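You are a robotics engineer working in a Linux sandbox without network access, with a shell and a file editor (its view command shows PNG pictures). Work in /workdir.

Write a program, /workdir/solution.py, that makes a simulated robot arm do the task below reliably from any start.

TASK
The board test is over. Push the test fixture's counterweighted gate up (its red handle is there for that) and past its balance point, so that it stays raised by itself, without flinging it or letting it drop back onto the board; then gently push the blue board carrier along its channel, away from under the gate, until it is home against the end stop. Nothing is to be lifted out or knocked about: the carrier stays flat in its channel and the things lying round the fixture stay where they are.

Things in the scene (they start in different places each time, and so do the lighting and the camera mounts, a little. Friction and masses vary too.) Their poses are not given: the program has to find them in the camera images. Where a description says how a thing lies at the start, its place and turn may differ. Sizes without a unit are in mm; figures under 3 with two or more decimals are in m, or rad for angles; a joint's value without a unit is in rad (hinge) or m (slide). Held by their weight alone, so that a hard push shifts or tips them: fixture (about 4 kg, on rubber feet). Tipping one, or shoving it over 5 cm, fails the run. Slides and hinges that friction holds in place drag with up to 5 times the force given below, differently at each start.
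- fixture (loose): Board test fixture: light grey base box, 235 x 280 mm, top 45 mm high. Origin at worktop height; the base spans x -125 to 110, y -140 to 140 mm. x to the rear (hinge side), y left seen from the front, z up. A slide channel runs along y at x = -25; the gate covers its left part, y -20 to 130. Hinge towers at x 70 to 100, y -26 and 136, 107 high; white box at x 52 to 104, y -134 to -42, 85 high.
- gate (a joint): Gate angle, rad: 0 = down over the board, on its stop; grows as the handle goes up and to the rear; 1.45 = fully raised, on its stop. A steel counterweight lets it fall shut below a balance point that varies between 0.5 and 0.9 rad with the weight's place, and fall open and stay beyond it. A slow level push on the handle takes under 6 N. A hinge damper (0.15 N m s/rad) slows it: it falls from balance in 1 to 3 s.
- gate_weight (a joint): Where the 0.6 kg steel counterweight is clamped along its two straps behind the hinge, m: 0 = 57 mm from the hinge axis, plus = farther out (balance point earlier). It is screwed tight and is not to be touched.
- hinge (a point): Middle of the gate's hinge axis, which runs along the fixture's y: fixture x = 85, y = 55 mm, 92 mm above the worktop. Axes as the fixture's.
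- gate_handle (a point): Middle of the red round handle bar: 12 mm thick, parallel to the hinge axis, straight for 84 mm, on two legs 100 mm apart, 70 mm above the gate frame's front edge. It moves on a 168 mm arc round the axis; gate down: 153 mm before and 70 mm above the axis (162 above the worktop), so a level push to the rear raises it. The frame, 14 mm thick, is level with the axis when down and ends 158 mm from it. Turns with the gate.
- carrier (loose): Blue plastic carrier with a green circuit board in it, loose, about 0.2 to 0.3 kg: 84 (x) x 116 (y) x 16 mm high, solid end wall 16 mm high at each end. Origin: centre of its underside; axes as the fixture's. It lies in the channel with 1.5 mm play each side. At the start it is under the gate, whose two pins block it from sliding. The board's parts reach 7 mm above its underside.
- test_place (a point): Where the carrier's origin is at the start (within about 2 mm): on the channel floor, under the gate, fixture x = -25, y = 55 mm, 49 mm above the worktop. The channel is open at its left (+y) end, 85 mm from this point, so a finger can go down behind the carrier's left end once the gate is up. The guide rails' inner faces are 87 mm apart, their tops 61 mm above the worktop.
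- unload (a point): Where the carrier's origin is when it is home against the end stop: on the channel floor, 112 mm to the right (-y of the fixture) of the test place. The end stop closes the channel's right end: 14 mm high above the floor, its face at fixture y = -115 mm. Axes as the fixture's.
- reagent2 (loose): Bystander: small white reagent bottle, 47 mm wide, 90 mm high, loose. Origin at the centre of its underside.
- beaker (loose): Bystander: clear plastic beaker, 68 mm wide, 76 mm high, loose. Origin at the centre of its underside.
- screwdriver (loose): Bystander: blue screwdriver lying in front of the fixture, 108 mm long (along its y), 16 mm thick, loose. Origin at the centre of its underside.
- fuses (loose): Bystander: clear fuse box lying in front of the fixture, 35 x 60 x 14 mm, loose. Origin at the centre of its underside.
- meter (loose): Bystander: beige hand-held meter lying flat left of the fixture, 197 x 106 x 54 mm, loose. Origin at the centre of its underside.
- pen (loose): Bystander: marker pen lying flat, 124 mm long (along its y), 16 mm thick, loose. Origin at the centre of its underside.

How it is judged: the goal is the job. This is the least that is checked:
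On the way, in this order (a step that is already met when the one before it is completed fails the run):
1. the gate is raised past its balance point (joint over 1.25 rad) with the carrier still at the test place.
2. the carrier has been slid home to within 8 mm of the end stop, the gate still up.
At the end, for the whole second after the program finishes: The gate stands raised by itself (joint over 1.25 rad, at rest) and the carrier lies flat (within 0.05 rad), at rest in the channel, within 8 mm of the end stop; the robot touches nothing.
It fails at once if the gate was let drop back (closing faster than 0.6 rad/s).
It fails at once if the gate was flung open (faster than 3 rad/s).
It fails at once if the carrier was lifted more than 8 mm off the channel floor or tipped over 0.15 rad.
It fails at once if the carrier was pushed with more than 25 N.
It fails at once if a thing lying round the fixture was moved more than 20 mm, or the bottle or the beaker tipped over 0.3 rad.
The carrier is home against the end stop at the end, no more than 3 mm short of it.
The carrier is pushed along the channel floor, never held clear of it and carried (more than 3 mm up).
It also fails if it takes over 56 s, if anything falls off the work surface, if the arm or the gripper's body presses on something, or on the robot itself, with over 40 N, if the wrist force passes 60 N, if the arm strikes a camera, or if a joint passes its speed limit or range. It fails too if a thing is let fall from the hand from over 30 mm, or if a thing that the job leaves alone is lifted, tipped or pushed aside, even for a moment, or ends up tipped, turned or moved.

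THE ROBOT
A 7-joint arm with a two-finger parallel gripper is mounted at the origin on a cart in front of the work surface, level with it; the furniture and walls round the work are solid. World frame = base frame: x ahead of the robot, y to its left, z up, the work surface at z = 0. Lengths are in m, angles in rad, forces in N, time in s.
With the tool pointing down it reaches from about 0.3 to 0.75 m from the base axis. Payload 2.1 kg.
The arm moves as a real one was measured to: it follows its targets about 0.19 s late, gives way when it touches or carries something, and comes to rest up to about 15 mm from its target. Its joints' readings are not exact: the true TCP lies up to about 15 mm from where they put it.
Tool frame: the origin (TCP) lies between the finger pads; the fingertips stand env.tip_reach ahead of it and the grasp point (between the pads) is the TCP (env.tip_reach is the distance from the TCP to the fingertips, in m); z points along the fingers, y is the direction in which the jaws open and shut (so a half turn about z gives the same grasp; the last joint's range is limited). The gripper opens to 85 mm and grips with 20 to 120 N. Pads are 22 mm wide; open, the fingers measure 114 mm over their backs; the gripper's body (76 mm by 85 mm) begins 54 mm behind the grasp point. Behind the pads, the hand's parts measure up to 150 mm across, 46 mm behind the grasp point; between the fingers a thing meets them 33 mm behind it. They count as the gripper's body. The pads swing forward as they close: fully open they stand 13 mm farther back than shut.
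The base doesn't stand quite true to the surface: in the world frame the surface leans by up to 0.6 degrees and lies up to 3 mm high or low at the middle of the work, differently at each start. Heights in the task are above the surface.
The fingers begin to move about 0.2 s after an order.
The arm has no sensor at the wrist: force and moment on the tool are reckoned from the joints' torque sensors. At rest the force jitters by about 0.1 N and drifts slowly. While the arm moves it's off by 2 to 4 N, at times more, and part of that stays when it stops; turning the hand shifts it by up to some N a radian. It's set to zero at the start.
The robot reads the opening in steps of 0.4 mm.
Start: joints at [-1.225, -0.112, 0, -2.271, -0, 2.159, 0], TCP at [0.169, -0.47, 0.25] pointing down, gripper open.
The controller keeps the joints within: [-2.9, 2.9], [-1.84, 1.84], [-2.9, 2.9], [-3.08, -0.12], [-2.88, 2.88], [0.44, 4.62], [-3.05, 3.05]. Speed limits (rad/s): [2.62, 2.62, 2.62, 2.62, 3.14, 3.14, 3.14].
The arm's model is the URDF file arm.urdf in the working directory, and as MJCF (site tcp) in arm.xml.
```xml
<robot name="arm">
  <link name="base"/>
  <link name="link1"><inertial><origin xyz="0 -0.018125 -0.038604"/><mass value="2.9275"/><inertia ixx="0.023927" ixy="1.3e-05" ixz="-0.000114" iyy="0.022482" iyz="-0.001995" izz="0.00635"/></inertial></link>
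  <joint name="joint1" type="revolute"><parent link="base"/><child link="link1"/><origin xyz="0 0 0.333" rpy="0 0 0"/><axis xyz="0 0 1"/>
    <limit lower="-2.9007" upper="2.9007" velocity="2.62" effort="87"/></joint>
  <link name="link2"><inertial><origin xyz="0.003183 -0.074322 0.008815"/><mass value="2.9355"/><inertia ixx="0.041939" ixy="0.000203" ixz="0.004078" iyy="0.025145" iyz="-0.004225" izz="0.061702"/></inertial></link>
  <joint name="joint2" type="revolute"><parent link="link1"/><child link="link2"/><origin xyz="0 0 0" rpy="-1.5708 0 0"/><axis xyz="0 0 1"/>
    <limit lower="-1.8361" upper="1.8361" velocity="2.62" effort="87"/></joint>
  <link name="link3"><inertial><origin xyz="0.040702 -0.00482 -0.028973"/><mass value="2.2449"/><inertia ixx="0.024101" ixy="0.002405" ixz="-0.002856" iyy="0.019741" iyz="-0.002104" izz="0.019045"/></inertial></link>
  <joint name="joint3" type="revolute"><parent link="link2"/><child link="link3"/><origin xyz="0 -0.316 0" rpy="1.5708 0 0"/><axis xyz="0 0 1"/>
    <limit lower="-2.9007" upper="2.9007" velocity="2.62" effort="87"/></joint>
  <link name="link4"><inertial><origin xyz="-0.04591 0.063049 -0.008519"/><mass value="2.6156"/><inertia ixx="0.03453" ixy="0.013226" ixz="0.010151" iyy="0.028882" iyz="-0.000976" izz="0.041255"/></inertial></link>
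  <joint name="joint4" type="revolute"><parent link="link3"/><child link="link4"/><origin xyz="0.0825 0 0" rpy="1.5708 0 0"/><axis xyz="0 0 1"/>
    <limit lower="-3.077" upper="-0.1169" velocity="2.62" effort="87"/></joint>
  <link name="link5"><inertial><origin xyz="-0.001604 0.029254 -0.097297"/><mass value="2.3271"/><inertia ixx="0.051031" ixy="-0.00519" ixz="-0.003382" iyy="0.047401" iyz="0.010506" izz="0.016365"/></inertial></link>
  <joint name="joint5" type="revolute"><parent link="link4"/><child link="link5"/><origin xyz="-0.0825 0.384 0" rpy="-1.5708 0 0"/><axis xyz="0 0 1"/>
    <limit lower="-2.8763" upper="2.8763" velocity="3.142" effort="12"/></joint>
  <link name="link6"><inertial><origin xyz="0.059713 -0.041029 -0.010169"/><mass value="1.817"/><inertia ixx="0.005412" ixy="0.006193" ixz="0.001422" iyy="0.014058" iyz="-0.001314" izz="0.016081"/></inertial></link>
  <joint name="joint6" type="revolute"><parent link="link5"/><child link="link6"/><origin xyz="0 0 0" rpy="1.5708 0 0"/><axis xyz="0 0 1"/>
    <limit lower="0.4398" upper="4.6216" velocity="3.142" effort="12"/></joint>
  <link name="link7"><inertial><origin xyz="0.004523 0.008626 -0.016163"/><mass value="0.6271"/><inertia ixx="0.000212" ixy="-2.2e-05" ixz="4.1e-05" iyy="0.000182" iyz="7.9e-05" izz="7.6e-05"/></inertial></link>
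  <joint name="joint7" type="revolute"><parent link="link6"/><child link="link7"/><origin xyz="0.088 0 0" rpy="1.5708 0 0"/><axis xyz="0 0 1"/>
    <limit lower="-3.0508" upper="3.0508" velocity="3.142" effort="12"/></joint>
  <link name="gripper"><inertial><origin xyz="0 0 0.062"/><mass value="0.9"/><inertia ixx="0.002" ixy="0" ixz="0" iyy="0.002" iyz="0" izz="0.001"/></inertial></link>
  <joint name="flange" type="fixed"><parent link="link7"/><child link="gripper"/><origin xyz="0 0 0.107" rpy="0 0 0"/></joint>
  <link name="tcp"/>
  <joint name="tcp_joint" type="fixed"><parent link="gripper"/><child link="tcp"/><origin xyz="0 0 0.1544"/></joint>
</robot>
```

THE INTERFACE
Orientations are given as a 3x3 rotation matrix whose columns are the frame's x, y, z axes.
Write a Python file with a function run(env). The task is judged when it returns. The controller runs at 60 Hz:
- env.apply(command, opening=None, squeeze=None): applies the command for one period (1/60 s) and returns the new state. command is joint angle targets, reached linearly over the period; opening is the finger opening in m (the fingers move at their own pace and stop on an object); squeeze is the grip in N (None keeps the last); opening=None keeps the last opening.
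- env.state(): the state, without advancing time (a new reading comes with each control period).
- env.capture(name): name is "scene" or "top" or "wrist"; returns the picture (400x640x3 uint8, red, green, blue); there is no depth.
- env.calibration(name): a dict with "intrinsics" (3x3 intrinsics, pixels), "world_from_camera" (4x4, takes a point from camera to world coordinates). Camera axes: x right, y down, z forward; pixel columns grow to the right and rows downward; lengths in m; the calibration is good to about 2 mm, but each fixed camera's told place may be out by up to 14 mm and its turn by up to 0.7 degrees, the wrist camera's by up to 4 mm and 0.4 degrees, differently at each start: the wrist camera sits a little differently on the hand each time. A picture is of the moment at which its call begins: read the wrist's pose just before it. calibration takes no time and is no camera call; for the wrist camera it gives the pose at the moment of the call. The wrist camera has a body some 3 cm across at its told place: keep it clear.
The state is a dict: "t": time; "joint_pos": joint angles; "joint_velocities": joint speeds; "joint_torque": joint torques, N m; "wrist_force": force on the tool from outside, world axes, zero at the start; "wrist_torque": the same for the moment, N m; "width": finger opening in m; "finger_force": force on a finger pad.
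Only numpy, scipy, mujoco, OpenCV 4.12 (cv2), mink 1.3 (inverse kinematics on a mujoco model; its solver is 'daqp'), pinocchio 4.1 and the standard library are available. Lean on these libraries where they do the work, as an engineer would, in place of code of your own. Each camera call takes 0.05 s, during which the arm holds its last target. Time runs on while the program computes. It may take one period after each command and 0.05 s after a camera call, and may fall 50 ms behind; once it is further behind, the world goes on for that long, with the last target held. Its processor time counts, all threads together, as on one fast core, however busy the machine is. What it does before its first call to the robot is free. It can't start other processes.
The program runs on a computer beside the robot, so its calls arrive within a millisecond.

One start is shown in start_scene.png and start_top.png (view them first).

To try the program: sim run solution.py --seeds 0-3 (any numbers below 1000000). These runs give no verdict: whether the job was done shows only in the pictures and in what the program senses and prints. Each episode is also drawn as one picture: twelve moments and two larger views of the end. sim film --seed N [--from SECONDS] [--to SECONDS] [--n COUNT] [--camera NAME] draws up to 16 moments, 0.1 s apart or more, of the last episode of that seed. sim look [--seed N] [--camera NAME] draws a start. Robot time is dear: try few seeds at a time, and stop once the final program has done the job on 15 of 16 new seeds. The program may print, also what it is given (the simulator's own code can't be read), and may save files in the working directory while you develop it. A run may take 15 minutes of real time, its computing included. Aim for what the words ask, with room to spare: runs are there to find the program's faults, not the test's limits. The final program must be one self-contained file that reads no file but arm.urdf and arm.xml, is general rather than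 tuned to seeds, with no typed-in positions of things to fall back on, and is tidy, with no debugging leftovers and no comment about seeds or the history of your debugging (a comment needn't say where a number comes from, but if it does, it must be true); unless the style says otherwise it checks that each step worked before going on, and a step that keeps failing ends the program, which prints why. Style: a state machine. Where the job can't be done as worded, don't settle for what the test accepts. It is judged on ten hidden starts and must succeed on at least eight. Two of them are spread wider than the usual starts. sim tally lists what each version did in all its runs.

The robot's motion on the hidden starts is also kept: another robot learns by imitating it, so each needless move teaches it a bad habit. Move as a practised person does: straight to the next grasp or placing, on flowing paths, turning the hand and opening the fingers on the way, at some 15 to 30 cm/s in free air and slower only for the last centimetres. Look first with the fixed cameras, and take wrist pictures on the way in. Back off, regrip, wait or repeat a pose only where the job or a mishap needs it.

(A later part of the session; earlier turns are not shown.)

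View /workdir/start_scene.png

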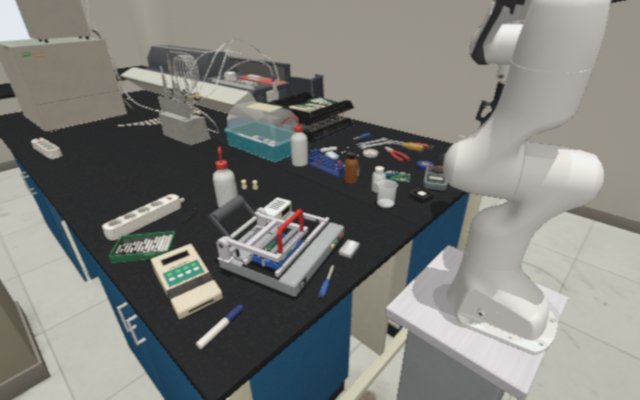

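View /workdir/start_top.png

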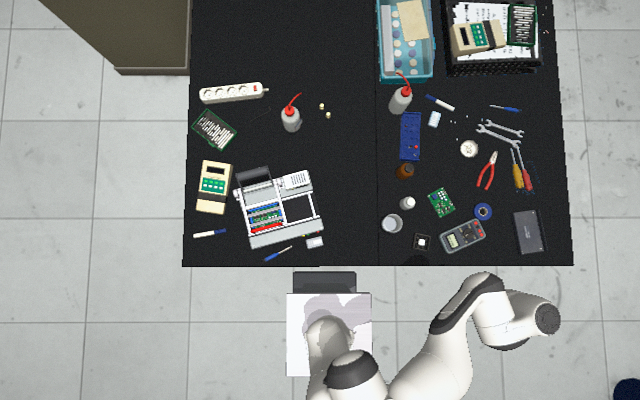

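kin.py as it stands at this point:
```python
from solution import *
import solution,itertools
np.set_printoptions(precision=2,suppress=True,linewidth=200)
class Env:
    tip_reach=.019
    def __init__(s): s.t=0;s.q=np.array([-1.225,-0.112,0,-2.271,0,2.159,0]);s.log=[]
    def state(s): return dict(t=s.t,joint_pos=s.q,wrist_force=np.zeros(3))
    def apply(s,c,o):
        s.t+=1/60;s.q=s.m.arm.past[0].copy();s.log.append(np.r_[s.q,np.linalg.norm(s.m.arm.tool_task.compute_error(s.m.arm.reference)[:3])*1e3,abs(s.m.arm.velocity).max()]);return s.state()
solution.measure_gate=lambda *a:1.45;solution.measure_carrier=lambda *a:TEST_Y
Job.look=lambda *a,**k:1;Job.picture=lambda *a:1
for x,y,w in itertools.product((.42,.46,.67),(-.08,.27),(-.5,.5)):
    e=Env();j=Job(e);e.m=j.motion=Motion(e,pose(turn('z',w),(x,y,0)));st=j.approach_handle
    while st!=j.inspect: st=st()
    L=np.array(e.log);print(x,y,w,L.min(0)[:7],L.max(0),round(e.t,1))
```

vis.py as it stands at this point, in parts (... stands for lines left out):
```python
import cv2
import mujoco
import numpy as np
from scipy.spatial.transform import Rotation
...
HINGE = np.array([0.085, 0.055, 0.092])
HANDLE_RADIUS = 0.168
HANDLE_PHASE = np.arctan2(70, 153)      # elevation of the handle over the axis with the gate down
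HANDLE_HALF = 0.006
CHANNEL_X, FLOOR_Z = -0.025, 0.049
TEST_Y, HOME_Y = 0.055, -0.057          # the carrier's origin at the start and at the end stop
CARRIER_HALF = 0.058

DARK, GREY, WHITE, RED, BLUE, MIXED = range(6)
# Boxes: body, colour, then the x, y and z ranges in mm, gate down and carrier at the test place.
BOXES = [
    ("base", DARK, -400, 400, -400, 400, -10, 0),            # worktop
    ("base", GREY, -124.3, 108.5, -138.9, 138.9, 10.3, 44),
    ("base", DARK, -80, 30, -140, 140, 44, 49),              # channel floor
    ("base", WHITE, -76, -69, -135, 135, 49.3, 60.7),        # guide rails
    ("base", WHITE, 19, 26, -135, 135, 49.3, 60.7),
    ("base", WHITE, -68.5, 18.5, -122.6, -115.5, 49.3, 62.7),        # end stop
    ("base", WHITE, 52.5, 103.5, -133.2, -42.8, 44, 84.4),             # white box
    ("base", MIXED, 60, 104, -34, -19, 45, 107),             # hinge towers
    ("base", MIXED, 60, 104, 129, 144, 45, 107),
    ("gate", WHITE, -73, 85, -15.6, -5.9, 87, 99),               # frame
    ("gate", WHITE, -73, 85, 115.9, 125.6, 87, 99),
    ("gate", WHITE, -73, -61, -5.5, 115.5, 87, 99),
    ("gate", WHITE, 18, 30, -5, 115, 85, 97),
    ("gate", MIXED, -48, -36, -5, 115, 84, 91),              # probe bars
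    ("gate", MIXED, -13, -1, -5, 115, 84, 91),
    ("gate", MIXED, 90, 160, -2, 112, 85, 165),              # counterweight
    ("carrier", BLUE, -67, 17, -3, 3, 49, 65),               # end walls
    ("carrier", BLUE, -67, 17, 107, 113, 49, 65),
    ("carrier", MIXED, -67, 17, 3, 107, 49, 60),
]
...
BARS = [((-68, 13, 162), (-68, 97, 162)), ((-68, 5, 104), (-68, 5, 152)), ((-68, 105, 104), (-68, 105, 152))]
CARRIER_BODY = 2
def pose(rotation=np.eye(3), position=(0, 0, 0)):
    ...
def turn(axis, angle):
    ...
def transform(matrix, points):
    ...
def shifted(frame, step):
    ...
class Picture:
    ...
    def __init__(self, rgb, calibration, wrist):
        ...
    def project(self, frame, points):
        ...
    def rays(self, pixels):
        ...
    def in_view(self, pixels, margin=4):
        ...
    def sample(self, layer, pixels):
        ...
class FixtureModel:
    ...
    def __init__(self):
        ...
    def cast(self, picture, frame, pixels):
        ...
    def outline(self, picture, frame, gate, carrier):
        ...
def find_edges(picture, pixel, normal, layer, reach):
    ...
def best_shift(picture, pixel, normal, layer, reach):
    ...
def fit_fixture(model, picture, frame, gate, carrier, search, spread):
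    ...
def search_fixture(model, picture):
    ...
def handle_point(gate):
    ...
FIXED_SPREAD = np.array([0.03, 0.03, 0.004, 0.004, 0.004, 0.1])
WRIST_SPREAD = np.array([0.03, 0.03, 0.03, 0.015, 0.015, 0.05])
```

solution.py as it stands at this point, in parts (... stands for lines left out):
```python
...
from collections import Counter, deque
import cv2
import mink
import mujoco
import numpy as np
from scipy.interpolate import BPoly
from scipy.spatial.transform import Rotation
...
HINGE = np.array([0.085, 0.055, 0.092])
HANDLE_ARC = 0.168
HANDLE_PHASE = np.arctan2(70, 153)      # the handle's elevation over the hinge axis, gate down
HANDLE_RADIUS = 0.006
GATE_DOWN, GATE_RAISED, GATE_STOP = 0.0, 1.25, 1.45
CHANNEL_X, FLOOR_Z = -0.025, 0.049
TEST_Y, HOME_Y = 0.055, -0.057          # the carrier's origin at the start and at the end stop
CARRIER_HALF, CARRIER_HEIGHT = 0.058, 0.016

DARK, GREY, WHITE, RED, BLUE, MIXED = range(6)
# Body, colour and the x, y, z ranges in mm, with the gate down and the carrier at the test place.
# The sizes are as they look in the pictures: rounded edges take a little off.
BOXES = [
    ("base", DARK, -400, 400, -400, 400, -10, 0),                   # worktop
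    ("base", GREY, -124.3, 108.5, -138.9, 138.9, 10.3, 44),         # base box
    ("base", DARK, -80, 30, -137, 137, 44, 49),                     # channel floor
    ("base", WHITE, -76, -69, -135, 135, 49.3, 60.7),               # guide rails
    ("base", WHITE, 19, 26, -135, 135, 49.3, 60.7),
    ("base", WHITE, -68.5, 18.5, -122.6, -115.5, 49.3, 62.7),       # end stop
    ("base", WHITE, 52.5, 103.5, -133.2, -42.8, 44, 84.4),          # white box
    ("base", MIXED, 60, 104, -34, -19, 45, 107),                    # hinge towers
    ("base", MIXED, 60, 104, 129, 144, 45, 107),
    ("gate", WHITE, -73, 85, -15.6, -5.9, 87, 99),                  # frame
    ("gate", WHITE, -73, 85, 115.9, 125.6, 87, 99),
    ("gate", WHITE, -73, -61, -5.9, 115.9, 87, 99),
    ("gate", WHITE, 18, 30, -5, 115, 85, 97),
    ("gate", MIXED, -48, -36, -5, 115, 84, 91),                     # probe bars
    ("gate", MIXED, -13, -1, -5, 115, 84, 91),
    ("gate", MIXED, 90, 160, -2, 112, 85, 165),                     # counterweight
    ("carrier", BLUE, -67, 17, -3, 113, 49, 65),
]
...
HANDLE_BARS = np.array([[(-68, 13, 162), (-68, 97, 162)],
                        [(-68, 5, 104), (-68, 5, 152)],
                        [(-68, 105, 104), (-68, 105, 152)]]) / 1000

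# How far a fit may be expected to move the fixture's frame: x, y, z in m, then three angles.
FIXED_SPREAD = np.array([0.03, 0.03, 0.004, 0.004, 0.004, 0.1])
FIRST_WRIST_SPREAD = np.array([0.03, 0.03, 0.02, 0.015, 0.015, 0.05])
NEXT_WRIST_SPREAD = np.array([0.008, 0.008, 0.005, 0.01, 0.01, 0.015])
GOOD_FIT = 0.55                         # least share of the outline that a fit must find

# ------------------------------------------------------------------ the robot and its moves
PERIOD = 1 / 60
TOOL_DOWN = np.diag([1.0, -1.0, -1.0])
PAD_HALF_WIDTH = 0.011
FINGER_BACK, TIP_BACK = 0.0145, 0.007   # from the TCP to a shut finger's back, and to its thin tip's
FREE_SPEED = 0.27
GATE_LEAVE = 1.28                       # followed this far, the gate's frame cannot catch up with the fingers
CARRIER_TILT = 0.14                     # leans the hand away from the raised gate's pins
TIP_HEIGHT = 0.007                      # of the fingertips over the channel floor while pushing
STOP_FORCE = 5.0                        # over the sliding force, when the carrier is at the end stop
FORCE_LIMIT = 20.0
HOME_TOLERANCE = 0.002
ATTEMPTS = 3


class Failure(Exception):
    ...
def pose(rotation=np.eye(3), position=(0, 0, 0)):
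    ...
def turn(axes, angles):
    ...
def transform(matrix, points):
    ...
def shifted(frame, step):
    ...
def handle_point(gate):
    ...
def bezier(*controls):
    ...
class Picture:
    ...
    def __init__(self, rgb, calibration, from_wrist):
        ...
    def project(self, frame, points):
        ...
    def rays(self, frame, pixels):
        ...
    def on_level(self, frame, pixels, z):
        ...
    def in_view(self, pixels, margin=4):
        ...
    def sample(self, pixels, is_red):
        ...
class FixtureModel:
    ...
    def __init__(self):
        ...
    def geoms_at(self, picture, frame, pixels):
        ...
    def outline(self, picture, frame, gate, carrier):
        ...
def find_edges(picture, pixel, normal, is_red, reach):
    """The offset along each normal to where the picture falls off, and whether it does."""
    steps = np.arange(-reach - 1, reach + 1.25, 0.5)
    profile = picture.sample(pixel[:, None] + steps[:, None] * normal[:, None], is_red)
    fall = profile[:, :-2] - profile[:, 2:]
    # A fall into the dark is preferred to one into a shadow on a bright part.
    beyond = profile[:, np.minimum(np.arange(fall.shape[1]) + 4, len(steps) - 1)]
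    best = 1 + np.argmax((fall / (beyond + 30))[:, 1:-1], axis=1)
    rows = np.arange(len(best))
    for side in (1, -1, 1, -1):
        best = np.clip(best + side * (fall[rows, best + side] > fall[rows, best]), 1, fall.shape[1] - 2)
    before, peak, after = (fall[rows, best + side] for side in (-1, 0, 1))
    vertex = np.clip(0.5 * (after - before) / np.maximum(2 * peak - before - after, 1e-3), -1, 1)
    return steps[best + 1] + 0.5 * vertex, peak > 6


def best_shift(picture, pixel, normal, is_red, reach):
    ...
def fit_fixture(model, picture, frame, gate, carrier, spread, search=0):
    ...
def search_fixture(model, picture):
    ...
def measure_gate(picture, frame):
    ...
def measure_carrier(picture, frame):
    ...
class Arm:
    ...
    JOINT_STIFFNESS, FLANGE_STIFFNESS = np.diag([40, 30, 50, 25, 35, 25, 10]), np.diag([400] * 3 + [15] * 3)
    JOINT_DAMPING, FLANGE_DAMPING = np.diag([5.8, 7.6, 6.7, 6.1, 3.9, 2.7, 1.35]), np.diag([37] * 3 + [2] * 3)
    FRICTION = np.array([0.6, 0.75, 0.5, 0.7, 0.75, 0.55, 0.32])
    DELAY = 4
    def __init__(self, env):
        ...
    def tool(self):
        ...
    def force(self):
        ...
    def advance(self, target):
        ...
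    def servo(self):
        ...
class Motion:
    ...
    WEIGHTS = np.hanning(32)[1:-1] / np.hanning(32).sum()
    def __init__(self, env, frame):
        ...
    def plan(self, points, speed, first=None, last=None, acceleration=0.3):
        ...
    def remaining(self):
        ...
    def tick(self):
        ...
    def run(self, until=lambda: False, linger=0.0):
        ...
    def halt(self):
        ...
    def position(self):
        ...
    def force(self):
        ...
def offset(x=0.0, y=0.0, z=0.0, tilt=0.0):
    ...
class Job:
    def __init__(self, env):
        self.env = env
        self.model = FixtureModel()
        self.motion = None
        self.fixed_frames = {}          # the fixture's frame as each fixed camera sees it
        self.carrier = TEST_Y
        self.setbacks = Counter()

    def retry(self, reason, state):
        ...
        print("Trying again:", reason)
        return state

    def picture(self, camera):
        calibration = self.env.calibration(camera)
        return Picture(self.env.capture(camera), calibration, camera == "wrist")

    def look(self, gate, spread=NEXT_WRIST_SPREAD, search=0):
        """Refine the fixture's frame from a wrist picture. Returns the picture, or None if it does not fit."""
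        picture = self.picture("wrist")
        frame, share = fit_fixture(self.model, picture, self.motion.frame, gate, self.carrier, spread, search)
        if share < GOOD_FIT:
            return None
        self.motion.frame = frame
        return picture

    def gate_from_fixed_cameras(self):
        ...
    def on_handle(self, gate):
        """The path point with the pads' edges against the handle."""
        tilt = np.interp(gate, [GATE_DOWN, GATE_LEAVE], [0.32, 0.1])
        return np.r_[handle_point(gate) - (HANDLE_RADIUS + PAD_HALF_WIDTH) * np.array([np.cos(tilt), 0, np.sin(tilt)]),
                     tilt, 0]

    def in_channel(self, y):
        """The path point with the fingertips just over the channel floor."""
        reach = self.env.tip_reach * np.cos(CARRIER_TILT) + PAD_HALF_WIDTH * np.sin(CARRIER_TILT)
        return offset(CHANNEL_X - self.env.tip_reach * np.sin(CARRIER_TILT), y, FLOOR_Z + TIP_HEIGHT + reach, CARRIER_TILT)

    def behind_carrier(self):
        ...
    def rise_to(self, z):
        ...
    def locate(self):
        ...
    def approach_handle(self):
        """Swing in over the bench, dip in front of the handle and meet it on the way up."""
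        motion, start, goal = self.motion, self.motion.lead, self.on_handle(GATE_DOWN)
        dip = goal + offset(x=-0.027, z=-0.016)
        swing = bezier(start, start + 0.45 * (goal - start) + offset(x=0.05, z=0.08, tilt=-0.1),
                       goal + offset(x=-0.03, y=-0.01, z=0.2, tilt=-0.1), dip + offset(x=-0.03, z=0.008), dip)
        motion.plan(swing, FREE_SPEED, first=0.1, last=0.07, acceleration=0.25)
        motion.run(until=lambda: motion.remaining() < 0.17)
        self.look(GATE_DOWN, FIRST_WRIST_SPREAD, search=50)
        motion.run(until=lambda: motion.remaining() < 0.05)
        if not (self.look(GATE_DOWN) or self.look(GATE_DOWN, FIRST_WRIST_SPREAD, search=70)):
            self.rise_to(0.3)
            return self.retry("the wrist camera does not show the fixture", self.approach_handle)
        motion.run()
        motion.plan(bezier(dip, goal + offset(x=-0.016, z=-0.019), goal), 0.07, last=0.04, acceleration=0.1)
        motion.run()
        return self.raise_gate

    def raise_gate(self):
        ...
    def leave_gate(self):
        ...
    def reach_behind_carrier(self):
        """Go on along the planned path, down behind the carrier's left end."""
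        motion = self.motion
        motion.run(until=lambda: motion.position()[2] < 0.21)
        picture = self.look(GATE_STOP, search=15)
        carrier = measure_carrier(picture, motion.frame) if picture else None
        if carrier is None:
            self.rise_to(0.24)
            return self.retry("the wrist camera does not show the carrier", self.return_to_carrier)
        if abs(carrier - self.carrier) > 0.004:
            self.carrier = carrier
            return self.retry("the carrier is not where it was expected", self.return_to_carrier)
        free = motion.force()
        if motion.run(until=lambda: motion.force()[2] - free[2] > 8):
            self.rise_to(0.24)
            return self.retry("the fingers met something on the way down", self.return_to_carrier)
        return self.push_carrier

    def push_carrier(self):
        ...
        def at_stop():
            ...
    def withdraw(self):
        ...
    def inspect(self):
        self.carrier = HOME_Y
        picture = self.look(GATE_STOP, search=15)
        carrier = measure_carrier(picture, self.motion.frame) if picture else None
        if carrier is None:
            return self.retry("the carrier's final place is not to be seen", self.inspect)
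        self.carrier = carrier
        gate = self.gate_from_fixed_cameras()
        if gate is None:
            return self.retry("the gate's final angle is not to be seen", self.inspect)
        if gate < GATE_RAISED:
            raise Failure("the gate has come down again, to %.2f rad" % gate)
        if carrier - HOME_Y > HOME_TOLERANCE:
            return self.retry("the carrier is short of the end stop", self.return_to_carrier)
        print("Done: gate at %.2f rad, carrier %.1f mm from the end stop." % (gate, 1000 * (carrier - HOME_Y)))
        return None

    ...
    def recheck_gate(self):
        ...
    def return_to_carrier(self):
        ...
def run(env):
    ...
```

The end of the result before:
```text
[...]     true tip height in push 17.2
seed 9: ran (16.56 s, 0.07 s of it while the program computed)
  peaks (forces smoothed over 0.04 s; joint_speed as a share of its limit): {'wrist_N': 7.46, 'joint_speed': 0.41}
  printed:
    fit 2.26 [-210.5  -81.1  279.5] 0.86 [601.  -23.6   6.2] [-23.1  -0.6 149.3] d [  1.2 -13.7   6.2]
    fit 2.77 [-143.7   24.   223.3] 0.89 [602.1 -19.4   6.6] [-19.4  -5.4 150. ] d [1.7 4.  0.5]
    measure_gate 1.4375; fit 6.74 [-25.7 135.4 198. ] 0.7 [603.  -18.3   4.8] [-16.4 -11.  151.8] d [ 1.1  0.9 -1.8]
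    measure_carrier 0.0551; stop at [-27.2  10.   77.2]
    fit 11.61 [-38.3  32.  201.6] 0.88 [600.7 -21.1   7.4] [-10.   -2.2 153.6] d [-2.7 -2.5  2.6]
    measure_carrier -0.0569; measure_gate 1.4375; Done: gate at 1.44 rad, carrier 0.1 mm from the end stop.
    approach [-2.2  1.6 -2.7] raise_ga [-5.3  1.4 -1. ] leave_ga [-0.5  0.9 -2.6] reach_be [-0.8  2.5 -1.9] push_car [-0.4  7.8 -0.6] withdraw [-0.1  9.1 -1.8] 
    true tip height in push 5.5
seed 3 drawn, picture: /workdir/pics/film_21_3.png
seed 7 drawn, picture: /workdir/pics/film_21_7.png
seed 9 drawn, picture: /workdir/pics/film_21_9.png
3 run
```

```bash
cd /workdir; ls -t data | head -4; cat > t5.py <<'E'
from solution import *
import pickle,sys,glob,os
np.set_printoptions(precision=1,suppress=True,linewidth=200)
def draw(M,im,P,fr,gate=0,car=TEST_Y,z=1):
    out=cv2.resize(im[:,:,::-1],None,fx=z,fy=z,interpolation=cv2.INTER_CUBIC)
    pt,n,l=M.outline(P,fr,gate,car)
    if not len(pt): return out
    px=P.project(fr,pt); off,f=find_edges(P,px,n,l,3)
    for p,nn,o,ff in zip(px,n,off,f):
        a=(p+.5)*z-.5; cv2.circle(out,tuple(int(x) for x in a.round()),2,(0,255,0) if ff and abs(o)<1.2 else (255,0,255),-1)
        if ff: cv2.line(out,tuple(int(x) for x in a.round()),tuple(int(x) for x in (a+nn*o*z*6).round()),(0,255,255))
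    return out
runs=sorted(glob.glob('data/r*_*'),key=os.path.getmtime)
if __name__=='__main__':
  M=FixtureModel();R=[]
  for k in sys.argv[1:]:
    log,pics=pickle.load(open(runs[int(k)],'rb'))
    L=[draw(M,p[1],Picture(p[1],p[2],True),*p[4:]) for p in pics if p[0]=='wrist' and len(p)>4][1:4]
    R.append(np.hstack(L))
  cv2.imwrite('w.png',np.vstack(R))
E
python t5.py -1 -2 -3 -4
```

View /workdir/w.png

```text
r5_1593_473.pkl
r4_1594_610.pkl
r3_1591_465.pkl
r2_1546_527.pkl
```

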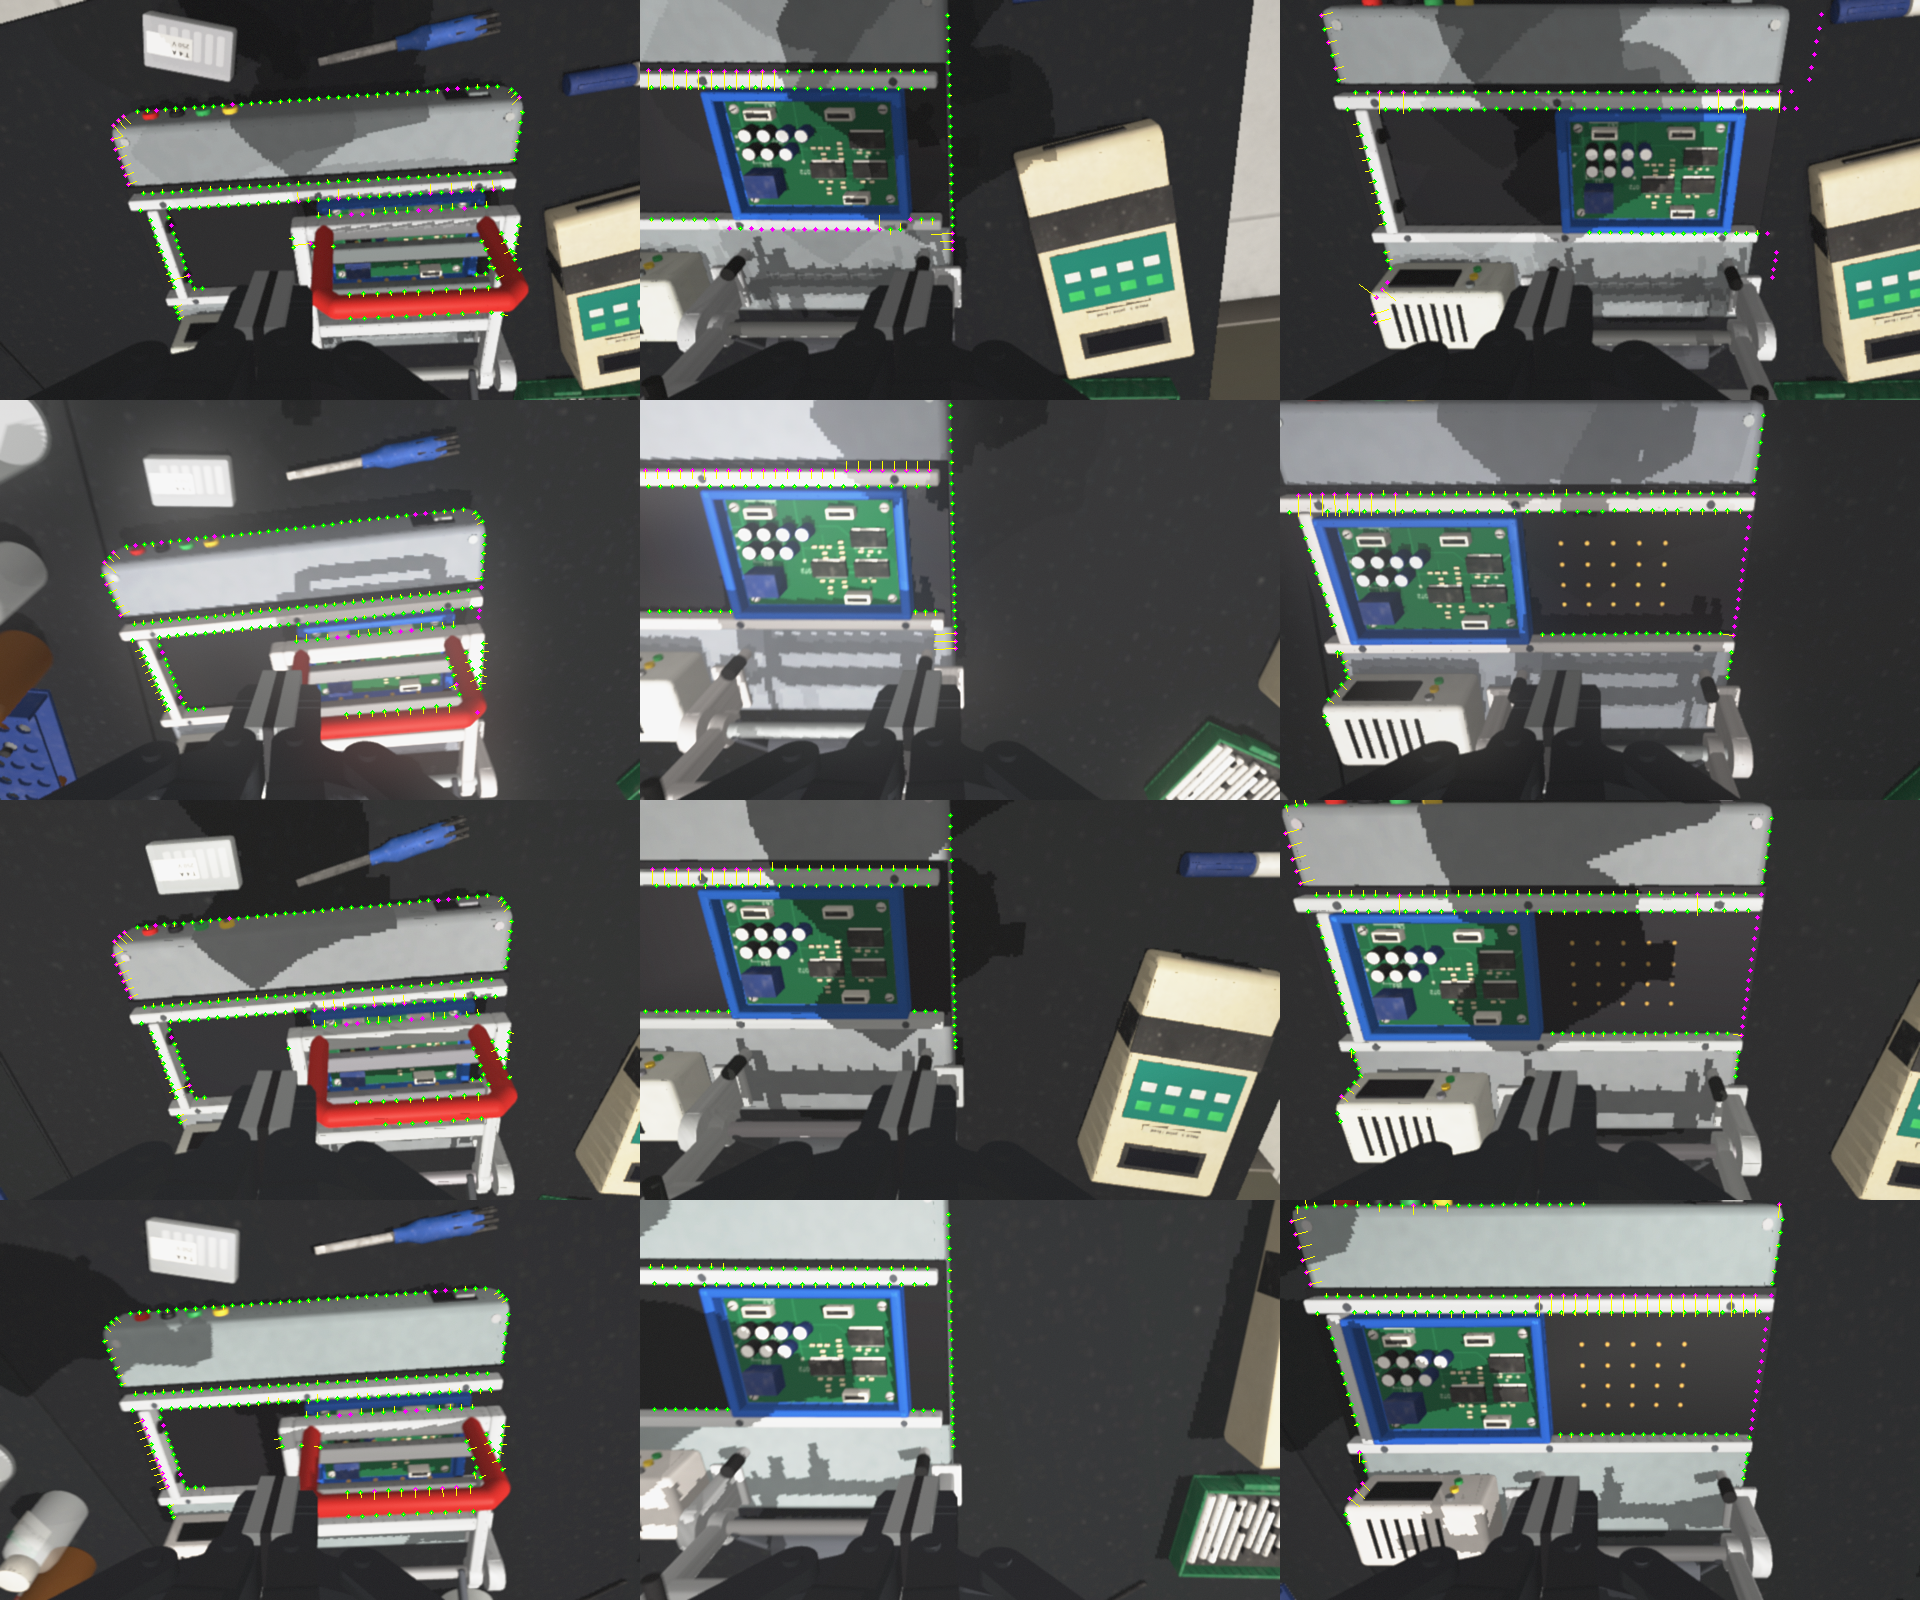

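```bash
cd /workdir; python - <<'E'
s=open('solution.py').read()
s=s.replace("-80, 30, -137, 137, 44, 49","-80, 30, -140, 140, 44, 49")
s=s.replace('''    # A fall into the dark is preferred to one into a shadow on a bright part.
''','''    # A fall into the dark is preferred to a steeper one into a shadow on a bright part.
''').replace("    best = 1 + np.argmax((fall / (beyond + 30))[:, 1:-1], axis=1)","    best = 1 + np.argmax((fall / (beyond - profile.min(1, keepdims=True) + 10))[:, 1:-1], axis=1)")
s=s.replace("** 2))\n            step =","** 2)) / EDGE_SPREAD ** 2\n            step =")
s=s.replace("NEXT_WRIST_SPREAD = np.array([0.008, 0.008, 0.005, 0.01, 0.01, 0.015])\n","""SECOND_WRIST_SPREAD = np.array([0.008, 0.008, 0.005, 0.01, 0.01, 0.015])
CLOSE_WRIST_SPREAD = np.array([0.004, 0.004, 0.0012, 0.005, 0.004, 0.006])
EDGE_SPREAD = 2.5                       # px; generous, as neighbouring edge points err together
""")
s=s.replace("def look(self, gate, spread=NEXT_WRIST_SPREAD, search=0)","def look(self, gate, spread, search=0)").replace("self.look(GATE_DOWN) or","self.look(GATE_DOWN, SECOND_WRIST_SPREAD, search=12) or").replace("self.look(GATE_STOP, search=15)","self.look(GATE_STOP, CLOSE_WRIST_SPREAD, search=12)")
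s=s.replace("TIP_HEIGHT = 0.007 ","TIP_HEIGHT = 0.0045").replace("FLOOR_Z + TIP_HEIGHT + reach","FLOOR_Z + self.tip_height + reach").replace("        self.carrier = TEST_Y\n","        self.carrier = TEST_Y\n        self.tip_height = TIP_HEIGHT\n")
s=s.replace('''            return self.retry("the carrier is short''','''            if carrier - HOME_Y > 0.012:            # the fingertips passed over it
                self.tip_height -= 0.004
            return self.retry("the carrier is short''')
s=s.replace('''        tilt = np.interp(gate, [GATE_DOWN, GATE_LEAVE], [0.32, 0.1])
''','''        # Tilted fingers push upwards at first; the tilt also keeps the arm from folding up or stretching out.
        distance = np.hypot(*self.motion.first_frame[:2, 3])
        tilts = np.interp(distance, [0.44, 0.52], [0.12, 0.32]), np.interp(distance, [0.6, 0.7], [0.1, 0.35])
        tilt = np.interp(gate, [GATE_DOWN, GATE_LEAVE], tilts)
''')
open('solution.py','w').write(s)
E
cat > t6.py <<'E'
from t5 import *
M=FixtureModel();R=[]
for f in runs[1:]:
    log,pics=pickle.load(open(f,'rb')); W=[p for p in pics if p[0]=='wrist' and len(p)>4][:4]
    fr=pose(turn('z',np.arctan2(W[0][4][1,0],W[0][4][0,0])+.01),W[0][4][:3,3]*[1,1,0]+[.02,-.02,0]);print(f);L=[]
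    for p,sp,se in zip(W,(FIRST_WRIST_SPREAD,SECOND_WRIST_SPREAD,CLOSE_WRIST_SPREAD,CLOSE_WRIST_SPREAD),(50,12,12,12)):
        P=Picture(p[1],p[2],True);fr,q=fit_fixture(M,P,fr,p[5],p[6],sp,se)
        print('  ',round(q,2),transform(fr,np.array([-.025,.08,.049]))*1e3,transform(p[4],np.array([-.025,.08,.049]))*1e3,Rotation.from_matrix(fr[:3,:3]).as_euler('xyz')*1e3,measure_carrier(P,fr) if p[5] else '')
        L.append(draw(M,p[1],P,fr,p[5],p[6]))
    R.append(np.hstack(L[1:]))
cv2.imwrite('w.png',np.vstack(R[-4:]))
E
export OMP_NUM_THREADS=1; python t6.py; python kin.py
```

View /workdir/w.png

```text
data/r2_1546_527.pkl
   0.95 [523.5 115.6  54.9] [523.6 115.6  54.9] [  -1.5  -20.3 -236.4] 
   0.87 [524.1 121.3  55.2] [523.7 121.4  56. ] [   6.1  -16.6 -235.4] 
   1.0 [523.2 121.1  55.2] [522.9 121.   56. ] [   6.5  -16.2 -236. ] 0.05465790740752808
   0.9 [522.5 118.5  55.4] [522.1 117.7  56.2] [   7.2  -16.3 -235.3] -0.056729201429763135
data/r3_1591_465.pkl
   0.91 [446.8 194.   52.6] [447.1 193.9  52. ] [-12.9 -26.1  39.5] 
   0.9 [446.8 200.7  53.9] [446.4 200.7  54.8] [ -8.2 -25.3  38.2] 
   1.0 [446.7 201.9  54.2] [446.3 201.7  55.5] [ -8.2 -25.2  39.4] 0.05318540717416755
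   0.88 [446.1 199.6  54.1] [445.9 198.5  54.7] [ -7.9 -25.4  41. ] -0.05741410214037193
data/r4_1594_610.pkl
   0.83 [564.1  53.4  53.2] [564.2  52.9  53.3] [-14.4  -0.2 155.3] 
   0.91 [564.7  56.9  54.2] [565.   56.9  53.9] [-16.2  -2.9 152.4] 
   0.98 [564.6  57.7  54.3] [565.5  57.7  52.2] [-16.   -2.7 151.4] 0.055345349088944
   1.0 [563.8  54.8  54.8] [563.6  54.6  55.6] [-15.5  -2.7 151.7] -0.05719977030566295
data/r5_1593_473.pkl
   0.9 [468.3 280.3  60.5] [468.3 280.3  60.5] [   4.8  -26.4 -155.9] 
   0.88 [467.7 285.2  60.6] [467.3 285.3  61.2] [  11.1  -22.  -155. ] 
   1.0 [468.8 284.2  60.7] [465.8 285.1  75.7] [  11.2  -21.8 -155.2] 0.05520102010296379
   0.77 [467.8 282.8  60.6] [464.6 293.1  78.4] [  11.6  -21.5 -153.8] 0.055685865896358815
0.42 -0.08 -0.5 [-1.23 -0.73 -0.   -2.95 -0.25  2.01  0.  ] [ 0.14  0.1   0.   -2.16  0.    2.91  0.85  0.03  0.81] 11.8
0.42 -0.08 0.5 [-1.23 -0.78 -0.   -3.02 -0.    2.02 -1.2 ] [ 0.07 -0.01  0.42 -2.27  0.52  2.93  0.    6.73  1.6 ] 11.4
0.42 0.27 -0.5 [-1.23 -0.94 -0.   -2.84 -0.43  1.95  0.  ] [ 0.91  0.45  0.   -1.83  0.    2.7   1.72  0.03  1.02] 13.0
0.42 0.27 0.5 [-1.23 -1.08 -0.   -2.94 -0.21  1.91 -0.11] [ 0.86  0.17  0.   -1.94  0.    2.86  0.49  0.03  1.06] 12.6
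0.46 -0.08 -0.5 [-1.23 -0.65 -0.   -2.87 -0.23  2.07  0.  ] [ 0.13  0.18  0.   -2.02  0.    2.88  0.81  0.03  0.77] 11.9
0.46 -0.08 0.5 [-1.23 -0.68 -0.   -2.97 -0.    2.07 -1.02] [ 0.09  0.07  0.   -2.25  0.29  2.92  0.    0.03  0.8 ] 11.4
0.46 0.27 -0.5 [-1.23 -0.88 -0.   -2.81 -0.5   1.97  0.  ] [ 0.87  0.52  0.   -1.69  0.    2.68  1.74  0.03  0.96] 13.0
0.46 0.27 0.5 [-1.23 -1.   -0.   -2.89 -0.24  1.99 -0.09] [ 0.8   0.23  0.   -1.81  0.    2.94  0.4   0.03  0.97] 12.6
0.67 -0.08 -0.5 [-1.23 -0.31 -0.   -2.41 -0.41  2.01  0.  ] [ 0.1   0.67  0.   -1.21  0.    2.72  0.91  0.02  0.87] 12.3
0.67 -0.08 0.5 [-1.23 -0.32 -0.   -2.42 -0.    2.16 -1.11] [ 0.04  0.53  0.   -1.6   0.49  2.71  0.    0.03  0.84] 11.8
0.67 0.27 -0.5 [-1.23 -0.53 -0.04 -2.6  -0.41  1.45  0.  ] [ 0.63  1.48  0.06 -0.18  0.    2.35  1.4  68.56  1.6 ] 13.6
0.67 0.27 0.5 [-1.23 -0.58 -0.   -2.64 -0.03  2.12 -0.16] [ 0.58  0.66  0.   -1.2   0.05  2.83  0.16  0.02  0.92] 12.8
```

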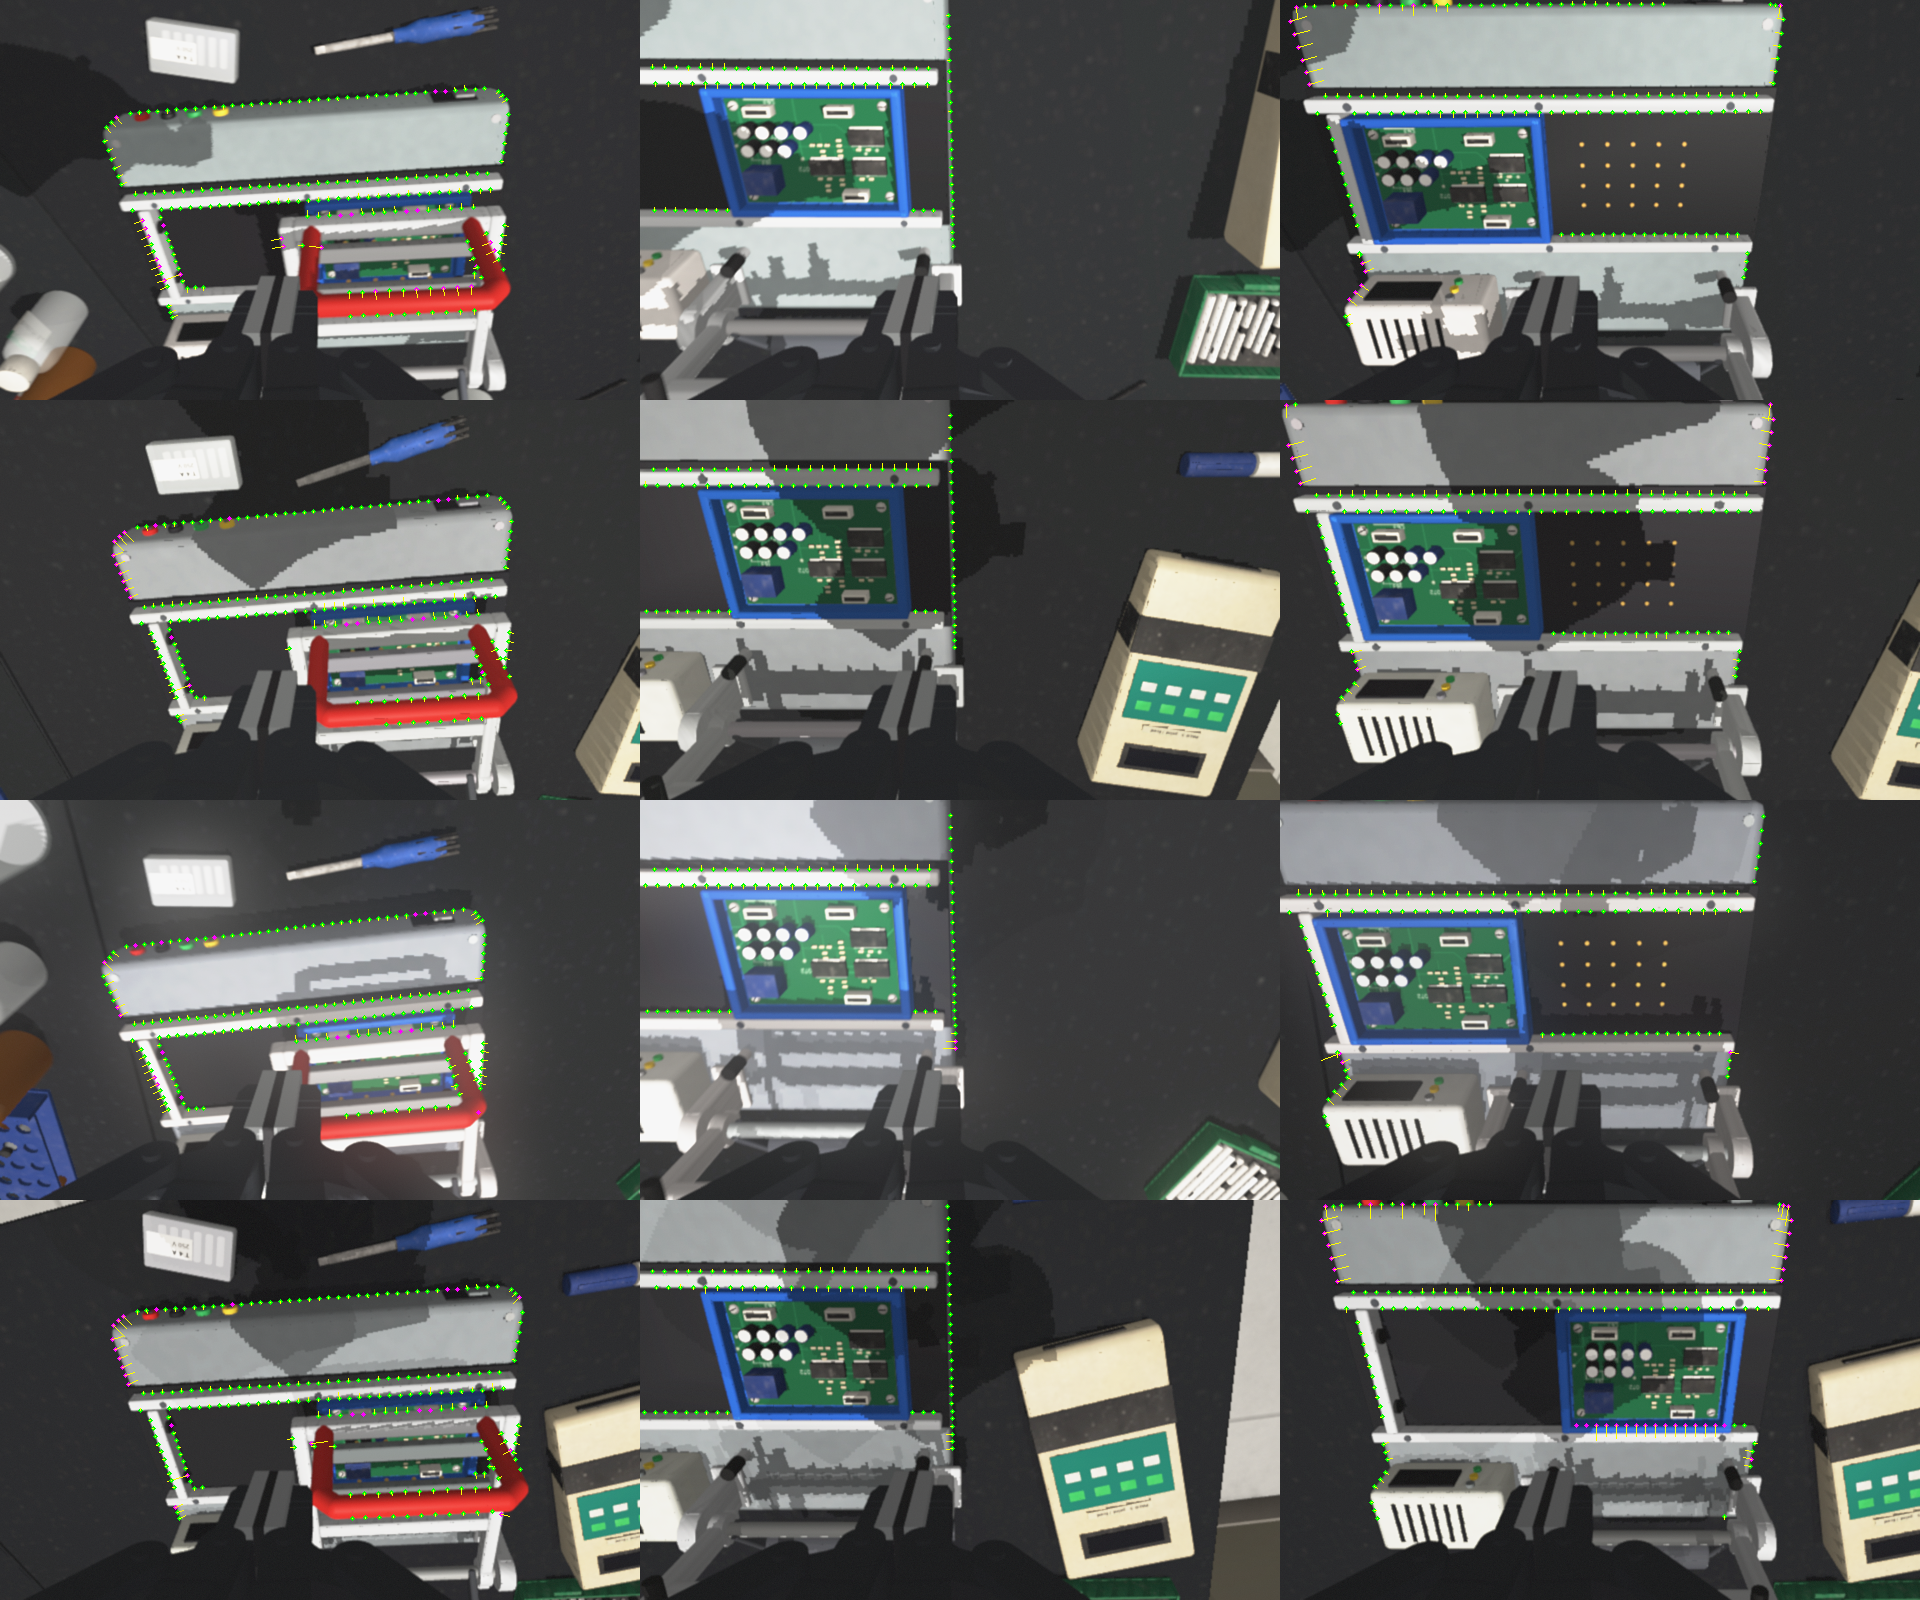

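```bash
cd /workdir; sed -i 's/-138.9, 138.9, 10.3, 44),     /-138.7, 138.7, 10.3, 43),     /; s/-140, 140, 44, 49/-140, 140, 43, 49/' solution.py; (cat solution.py; echo TOUCH=1; cat wrap.py) > dev.py; sim run dev.py --seeds 20-25
```

```text
seed 20: ran (16.47 s)
  peaks (forces smoothed over 0.04 s; joint_speed as a share of its limit): {'wrist_N': 6.64, 'joint_speed': 0.34}
  printed:
    fit 2.33 [-157.3 -105.6  277.6] 0.92 [497.4  73.4   8.8] [-17.  -24.   10.1] d [12.7  4.6  8.8]
    fit 2.85 [-134.2   16.   221.7] 0.96 [498.6  79.8  10.4] [-15.4 -26.4   6.9] d [1.3 6.4 1.7]
    measure_gate 1.4375; fit 6.82 [-25.3 135.6 195.8] 1.0 [498.5  82.3  10.5] [-15.2 -26.1   7.4] d [-0.1  2.4  0.1]
    measure_carrier 0.0518; stop at [-25.9  10.6  73.8]
    fit 11.57 [-37.9  31.1 199.3] 1.0 [497.8  80.1  10.1] [-15.2 -26.    9.5] d [-0.7 -2.1 -0.4]
    measure_carrier -0.0573; measure_gate 1.4375; Done: gate at 1.44 rad, carrier -0.3 mm from the end stop.
    approach [-3.4 -2.2 -1. ] raise_ga [-5.6 -1.8 -0.6] leave_ga [-3.3 -2.3  0.5] reach_be [-3.6 -2.1  1.3] push_car [-2.1  4.  -0. ] withdraw [-1.9  4.7 -0.1] 
    true tip height in push 7.9
seed 21: ran (17.32 s, 0.05 s of it while the program computed)
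  peaks (forces smoothed over 0.04 s; joint_speed as a share of its limit): {'wrist_N': 7.09, 'joint_speed': 0.32}
  printed:
    fit 2.95 [-122.9 -117.4  269.7] 0.93 [531.6 183.5  10.8] [  -1.8  -14.4 -233.9] d [ 1.4 -5.4 10.8]
    fit 3.47 [-125.2    9.1  216.8] 0.93 [531.  188.    9.8] [   4.4  -11.5 -231.6] d [-1.7  4.2 -0.9]
    measure_gate 1.45; fit 7.43 [-25.4 134.7 196.5] 1.0 [531.8 186.6   9.6] [   4.7  -11.1 -233.7] d [ 1.2 -1.1 -0.2]
    measure_carrier 0.0557; stop at [-26.8  10.5  74.4]
    fit 12.28 [-37.8  30.7 199.2] 1.0 [530.7 185.3   9.4] [   4.2  -10.9 -231.2] d [-0.8 -1.5 -0.1]
    measure_carrier -0.057; measure_gate 1.4375; Done: gate at 1.44 rad, carrier -0.0 mm from the end stop.
    approach [1.5 1.2 1.4] raise_ga [-0.4  1.8 -2.7] leave_ga [ 2.2 -0.  -0.8] reach_be [1.3 1.2 1.8] push_car [ 1.6  6.9 -1.4] withdraw [ 1.7  8.1 -0.6] 
    true tip height in push 6.7
seed 22: ran (16.39 s, 0.06 s of it while the program computed)
  peaks (forces smoothed over 0.04 s; joint_speed as a share of its limit): {'wrist_N': 6.83, 'joint_speed': 0.34}
  printed:
    fit 2.56 [-173.2 -104.7  275. ] 0.94 [544.8 106.1   4.1] [-13.4  -9.   83.3] d [ 22.5 -12.1   4.1]
    fit 3.08 [-139.9   15.9  219.9] 0.93 [545.1 111.8   5.1] [-11.1  -9.6  83.4] d [0.8 5.7 1. ]
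    measure_gate 1.4375; fit 7.04 [-25.5 135.3 196.1] 0.99 [545.5 112.3   5.4] [-11.1  -9.6  83.8] d [0.4 0.4 0.3]
    measure_carrier 0.0554; stop at [-26.4  11.4  73.3]
    fit 11.82 [-37.8  31.8 199.4] 1.0 [544.6 110.3   5.3] [-10.5  -9.9  85.2] d [-1.  -2.  -0.1]
    measure_carrier -0.0574; measure_gate 1.4375; Done: gate at 1.44 rad, carrier -0.4 mm from the end stop.
    approach [-1.6 -1.8  0.1] raise_ga [-1.7 -2.5 -1.6] leave_ga [ 2.3 -1.1 -0.7] reach_be [ 2.3 -0.6  2. ] push_car [ 1.9  5.3 -0.4] withdraw [ 1.6  6.4 -0.2] 
    true tip height in push 4.8
seed 23: ran (17.37 s, 0.06 s of it while the program computed)
  peaks (forces smoothed over 0.04 s; joint_speed as a share of its limit): {'wrist_N': 6.63, 'joint_speed': 0.33}
  printed:
    fit 2.51 [-134.9 -109.1  274.5] 0.94 [559.3  41.8  15.1] [  -7.   -28.5 -223.3] d [15.3  0.5 15.1]
    fit 3.01 [-129.5   12.1  220.6] 0.92 [559.4  47.7  15.3] [  -2.1  -28.4 -222.8] d [-1.3  5.8  0.2]
    measure_gate 1.4375; fit 6.99 [-25.4 135.  196.3] 1.0 [559.4  48.   15.1] [  -1.8  -27.9 -223.3] d [-0.   0.3 -0.1]
    measure_carrier 0.0552; stop at [-27.8   4.6  74. ]
    fit 12.04 [-38.   25.  199.2] 0.99 [558.7  46.   14.7] [  -2.2  -27.8 -221.5] d [-0.3 -2.1 -0.5]
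    measure_carrier -0.057; measure_gate 1.425; Done: gate at 1.42 rad, carrier 0.0 mm from the end stop.
    approach [-4.3  2.6 -0.4] raise_ga [-6.4  3.4 -1.2] leave_ga [-3.5  3.3  0.1] reach_be [-3.6  2.7  0.2] push_car [-2.1  8.2 -0.4] withdraw [-2.1  9.8 -0.9] 
    true tip height in push 9.7
seed 24: ran (15.68 s)
  peaks (forces smoothed over 0.04 s; joint_speed as a share of its limit): {'wrist_N': 6.93, 'joint_speed': 0.31}
  printed:
    fit 2.22 [-156.2 -102.8  278.9] 0.9 [491.2   4.9   3.8] [ -8.4 -17.   -0.5] d [  8.4 -25.9   3.8]
    fit 2.72 [-133.2   18.   224.9] 0.9 [493.6   8.7   5.6] [ -6.9 -18.9  -1.2] d [2.4 3.8 1.8]
    measure_gate 1.425; fit 6.70 [-25.  135.5 195.5] 0.98 [494.3  11.5   5.8] [ -6.9 -18.8  -0.3] d [0.8 2.8 0.2]
    measure_carrier 0.0534; stop at [-26.7  15.6  73.1]
    fit 11.25 [-38.7  35.4 199.6] 0.99 [493.5   9.1   5.8] [ -6.4 -19.    0.6] d [-0.8 -2.4  0.1]
    measure_carrier -0.0576; measure_gate 1.425; Done: gate at 1.42 rad, carrier -0.6 mm from the end stop.
    approach [-2.  -1.1 -0.5] raise_ga [-6.5 -2.6  2.8] leave_ga [ 0.1 -2.1 -2.2] reach_be [-1.9 -1.5 -0.3] push_car [-0.3  4.5 -0.6] withdraw [-0.3  5.5 -0.5] 
    true tip height in push 3.5
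seed 25: ran (16.3 s)
  peaks (forces smoothed over 0.04 s; joint_speed as a share of its limit): {'wrist_N': 7.61, 'joint_speed': 0.34}
  printed:
    fit 2.42 [-139.  -111.7  277. ] 0.91 [489.7  83.7   6.7] [-13.   -6.9 -77.6] d [24.  -4.1  6.7]
    fit 2.93 [-132.    13.2  221.4] 0.94 [491.6  89.7   8.5] [-11.6  -7.8 -78.9] d [1.4 6.1 1.9]
    measure_gate 1.4375; fit 6.90 [-25.2 135.3 195.9] 0.99 [492.2  91.8   8.7] [-11.3  -7.6 -78.3] d [0.4 2.1 0.2]
    measure_carrier 0.0523; stop at [-26.8  14.   73.7]
    fit 11.58 [-38.   34.6 199.3] 0.98 [491.2  90.    8.6] [-11.3  -7.6 -76.6] d [-0.8 -1.9 -0.1]
    measure_carrier -0.0574; measure_gate 1.4375; Done: gate at 1.44 rad, carrier -0.4 mm from the end stop.
    approach [-1.2  0.   2.5] raise_ga [-4.5  0.8  1.3] leave_ga [-1.6 -0.3  1.9] reach_be [-1.8  0.4  2.7] push_car [-0.2  6.4 -0.1] withdraw [-0.5  8.2  0.3] 
    true tip height in push 6.5
seed 20 drawn, picture: /workdir/pics/film_27_20.png
seed 21 drawn, picture: /workdir/pics/film_27_21.png
seed 22 drawn, picture: /workdir/pics/film_27_22.png
seed 23 drawn, picture: /workdir/pics/film_27_23.png
seed 24 drawn, picture: /workdir/pics/film_27_24.png
seed 25 drawn, picture: /workdir/pics/film_27_25.png
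6 run
```

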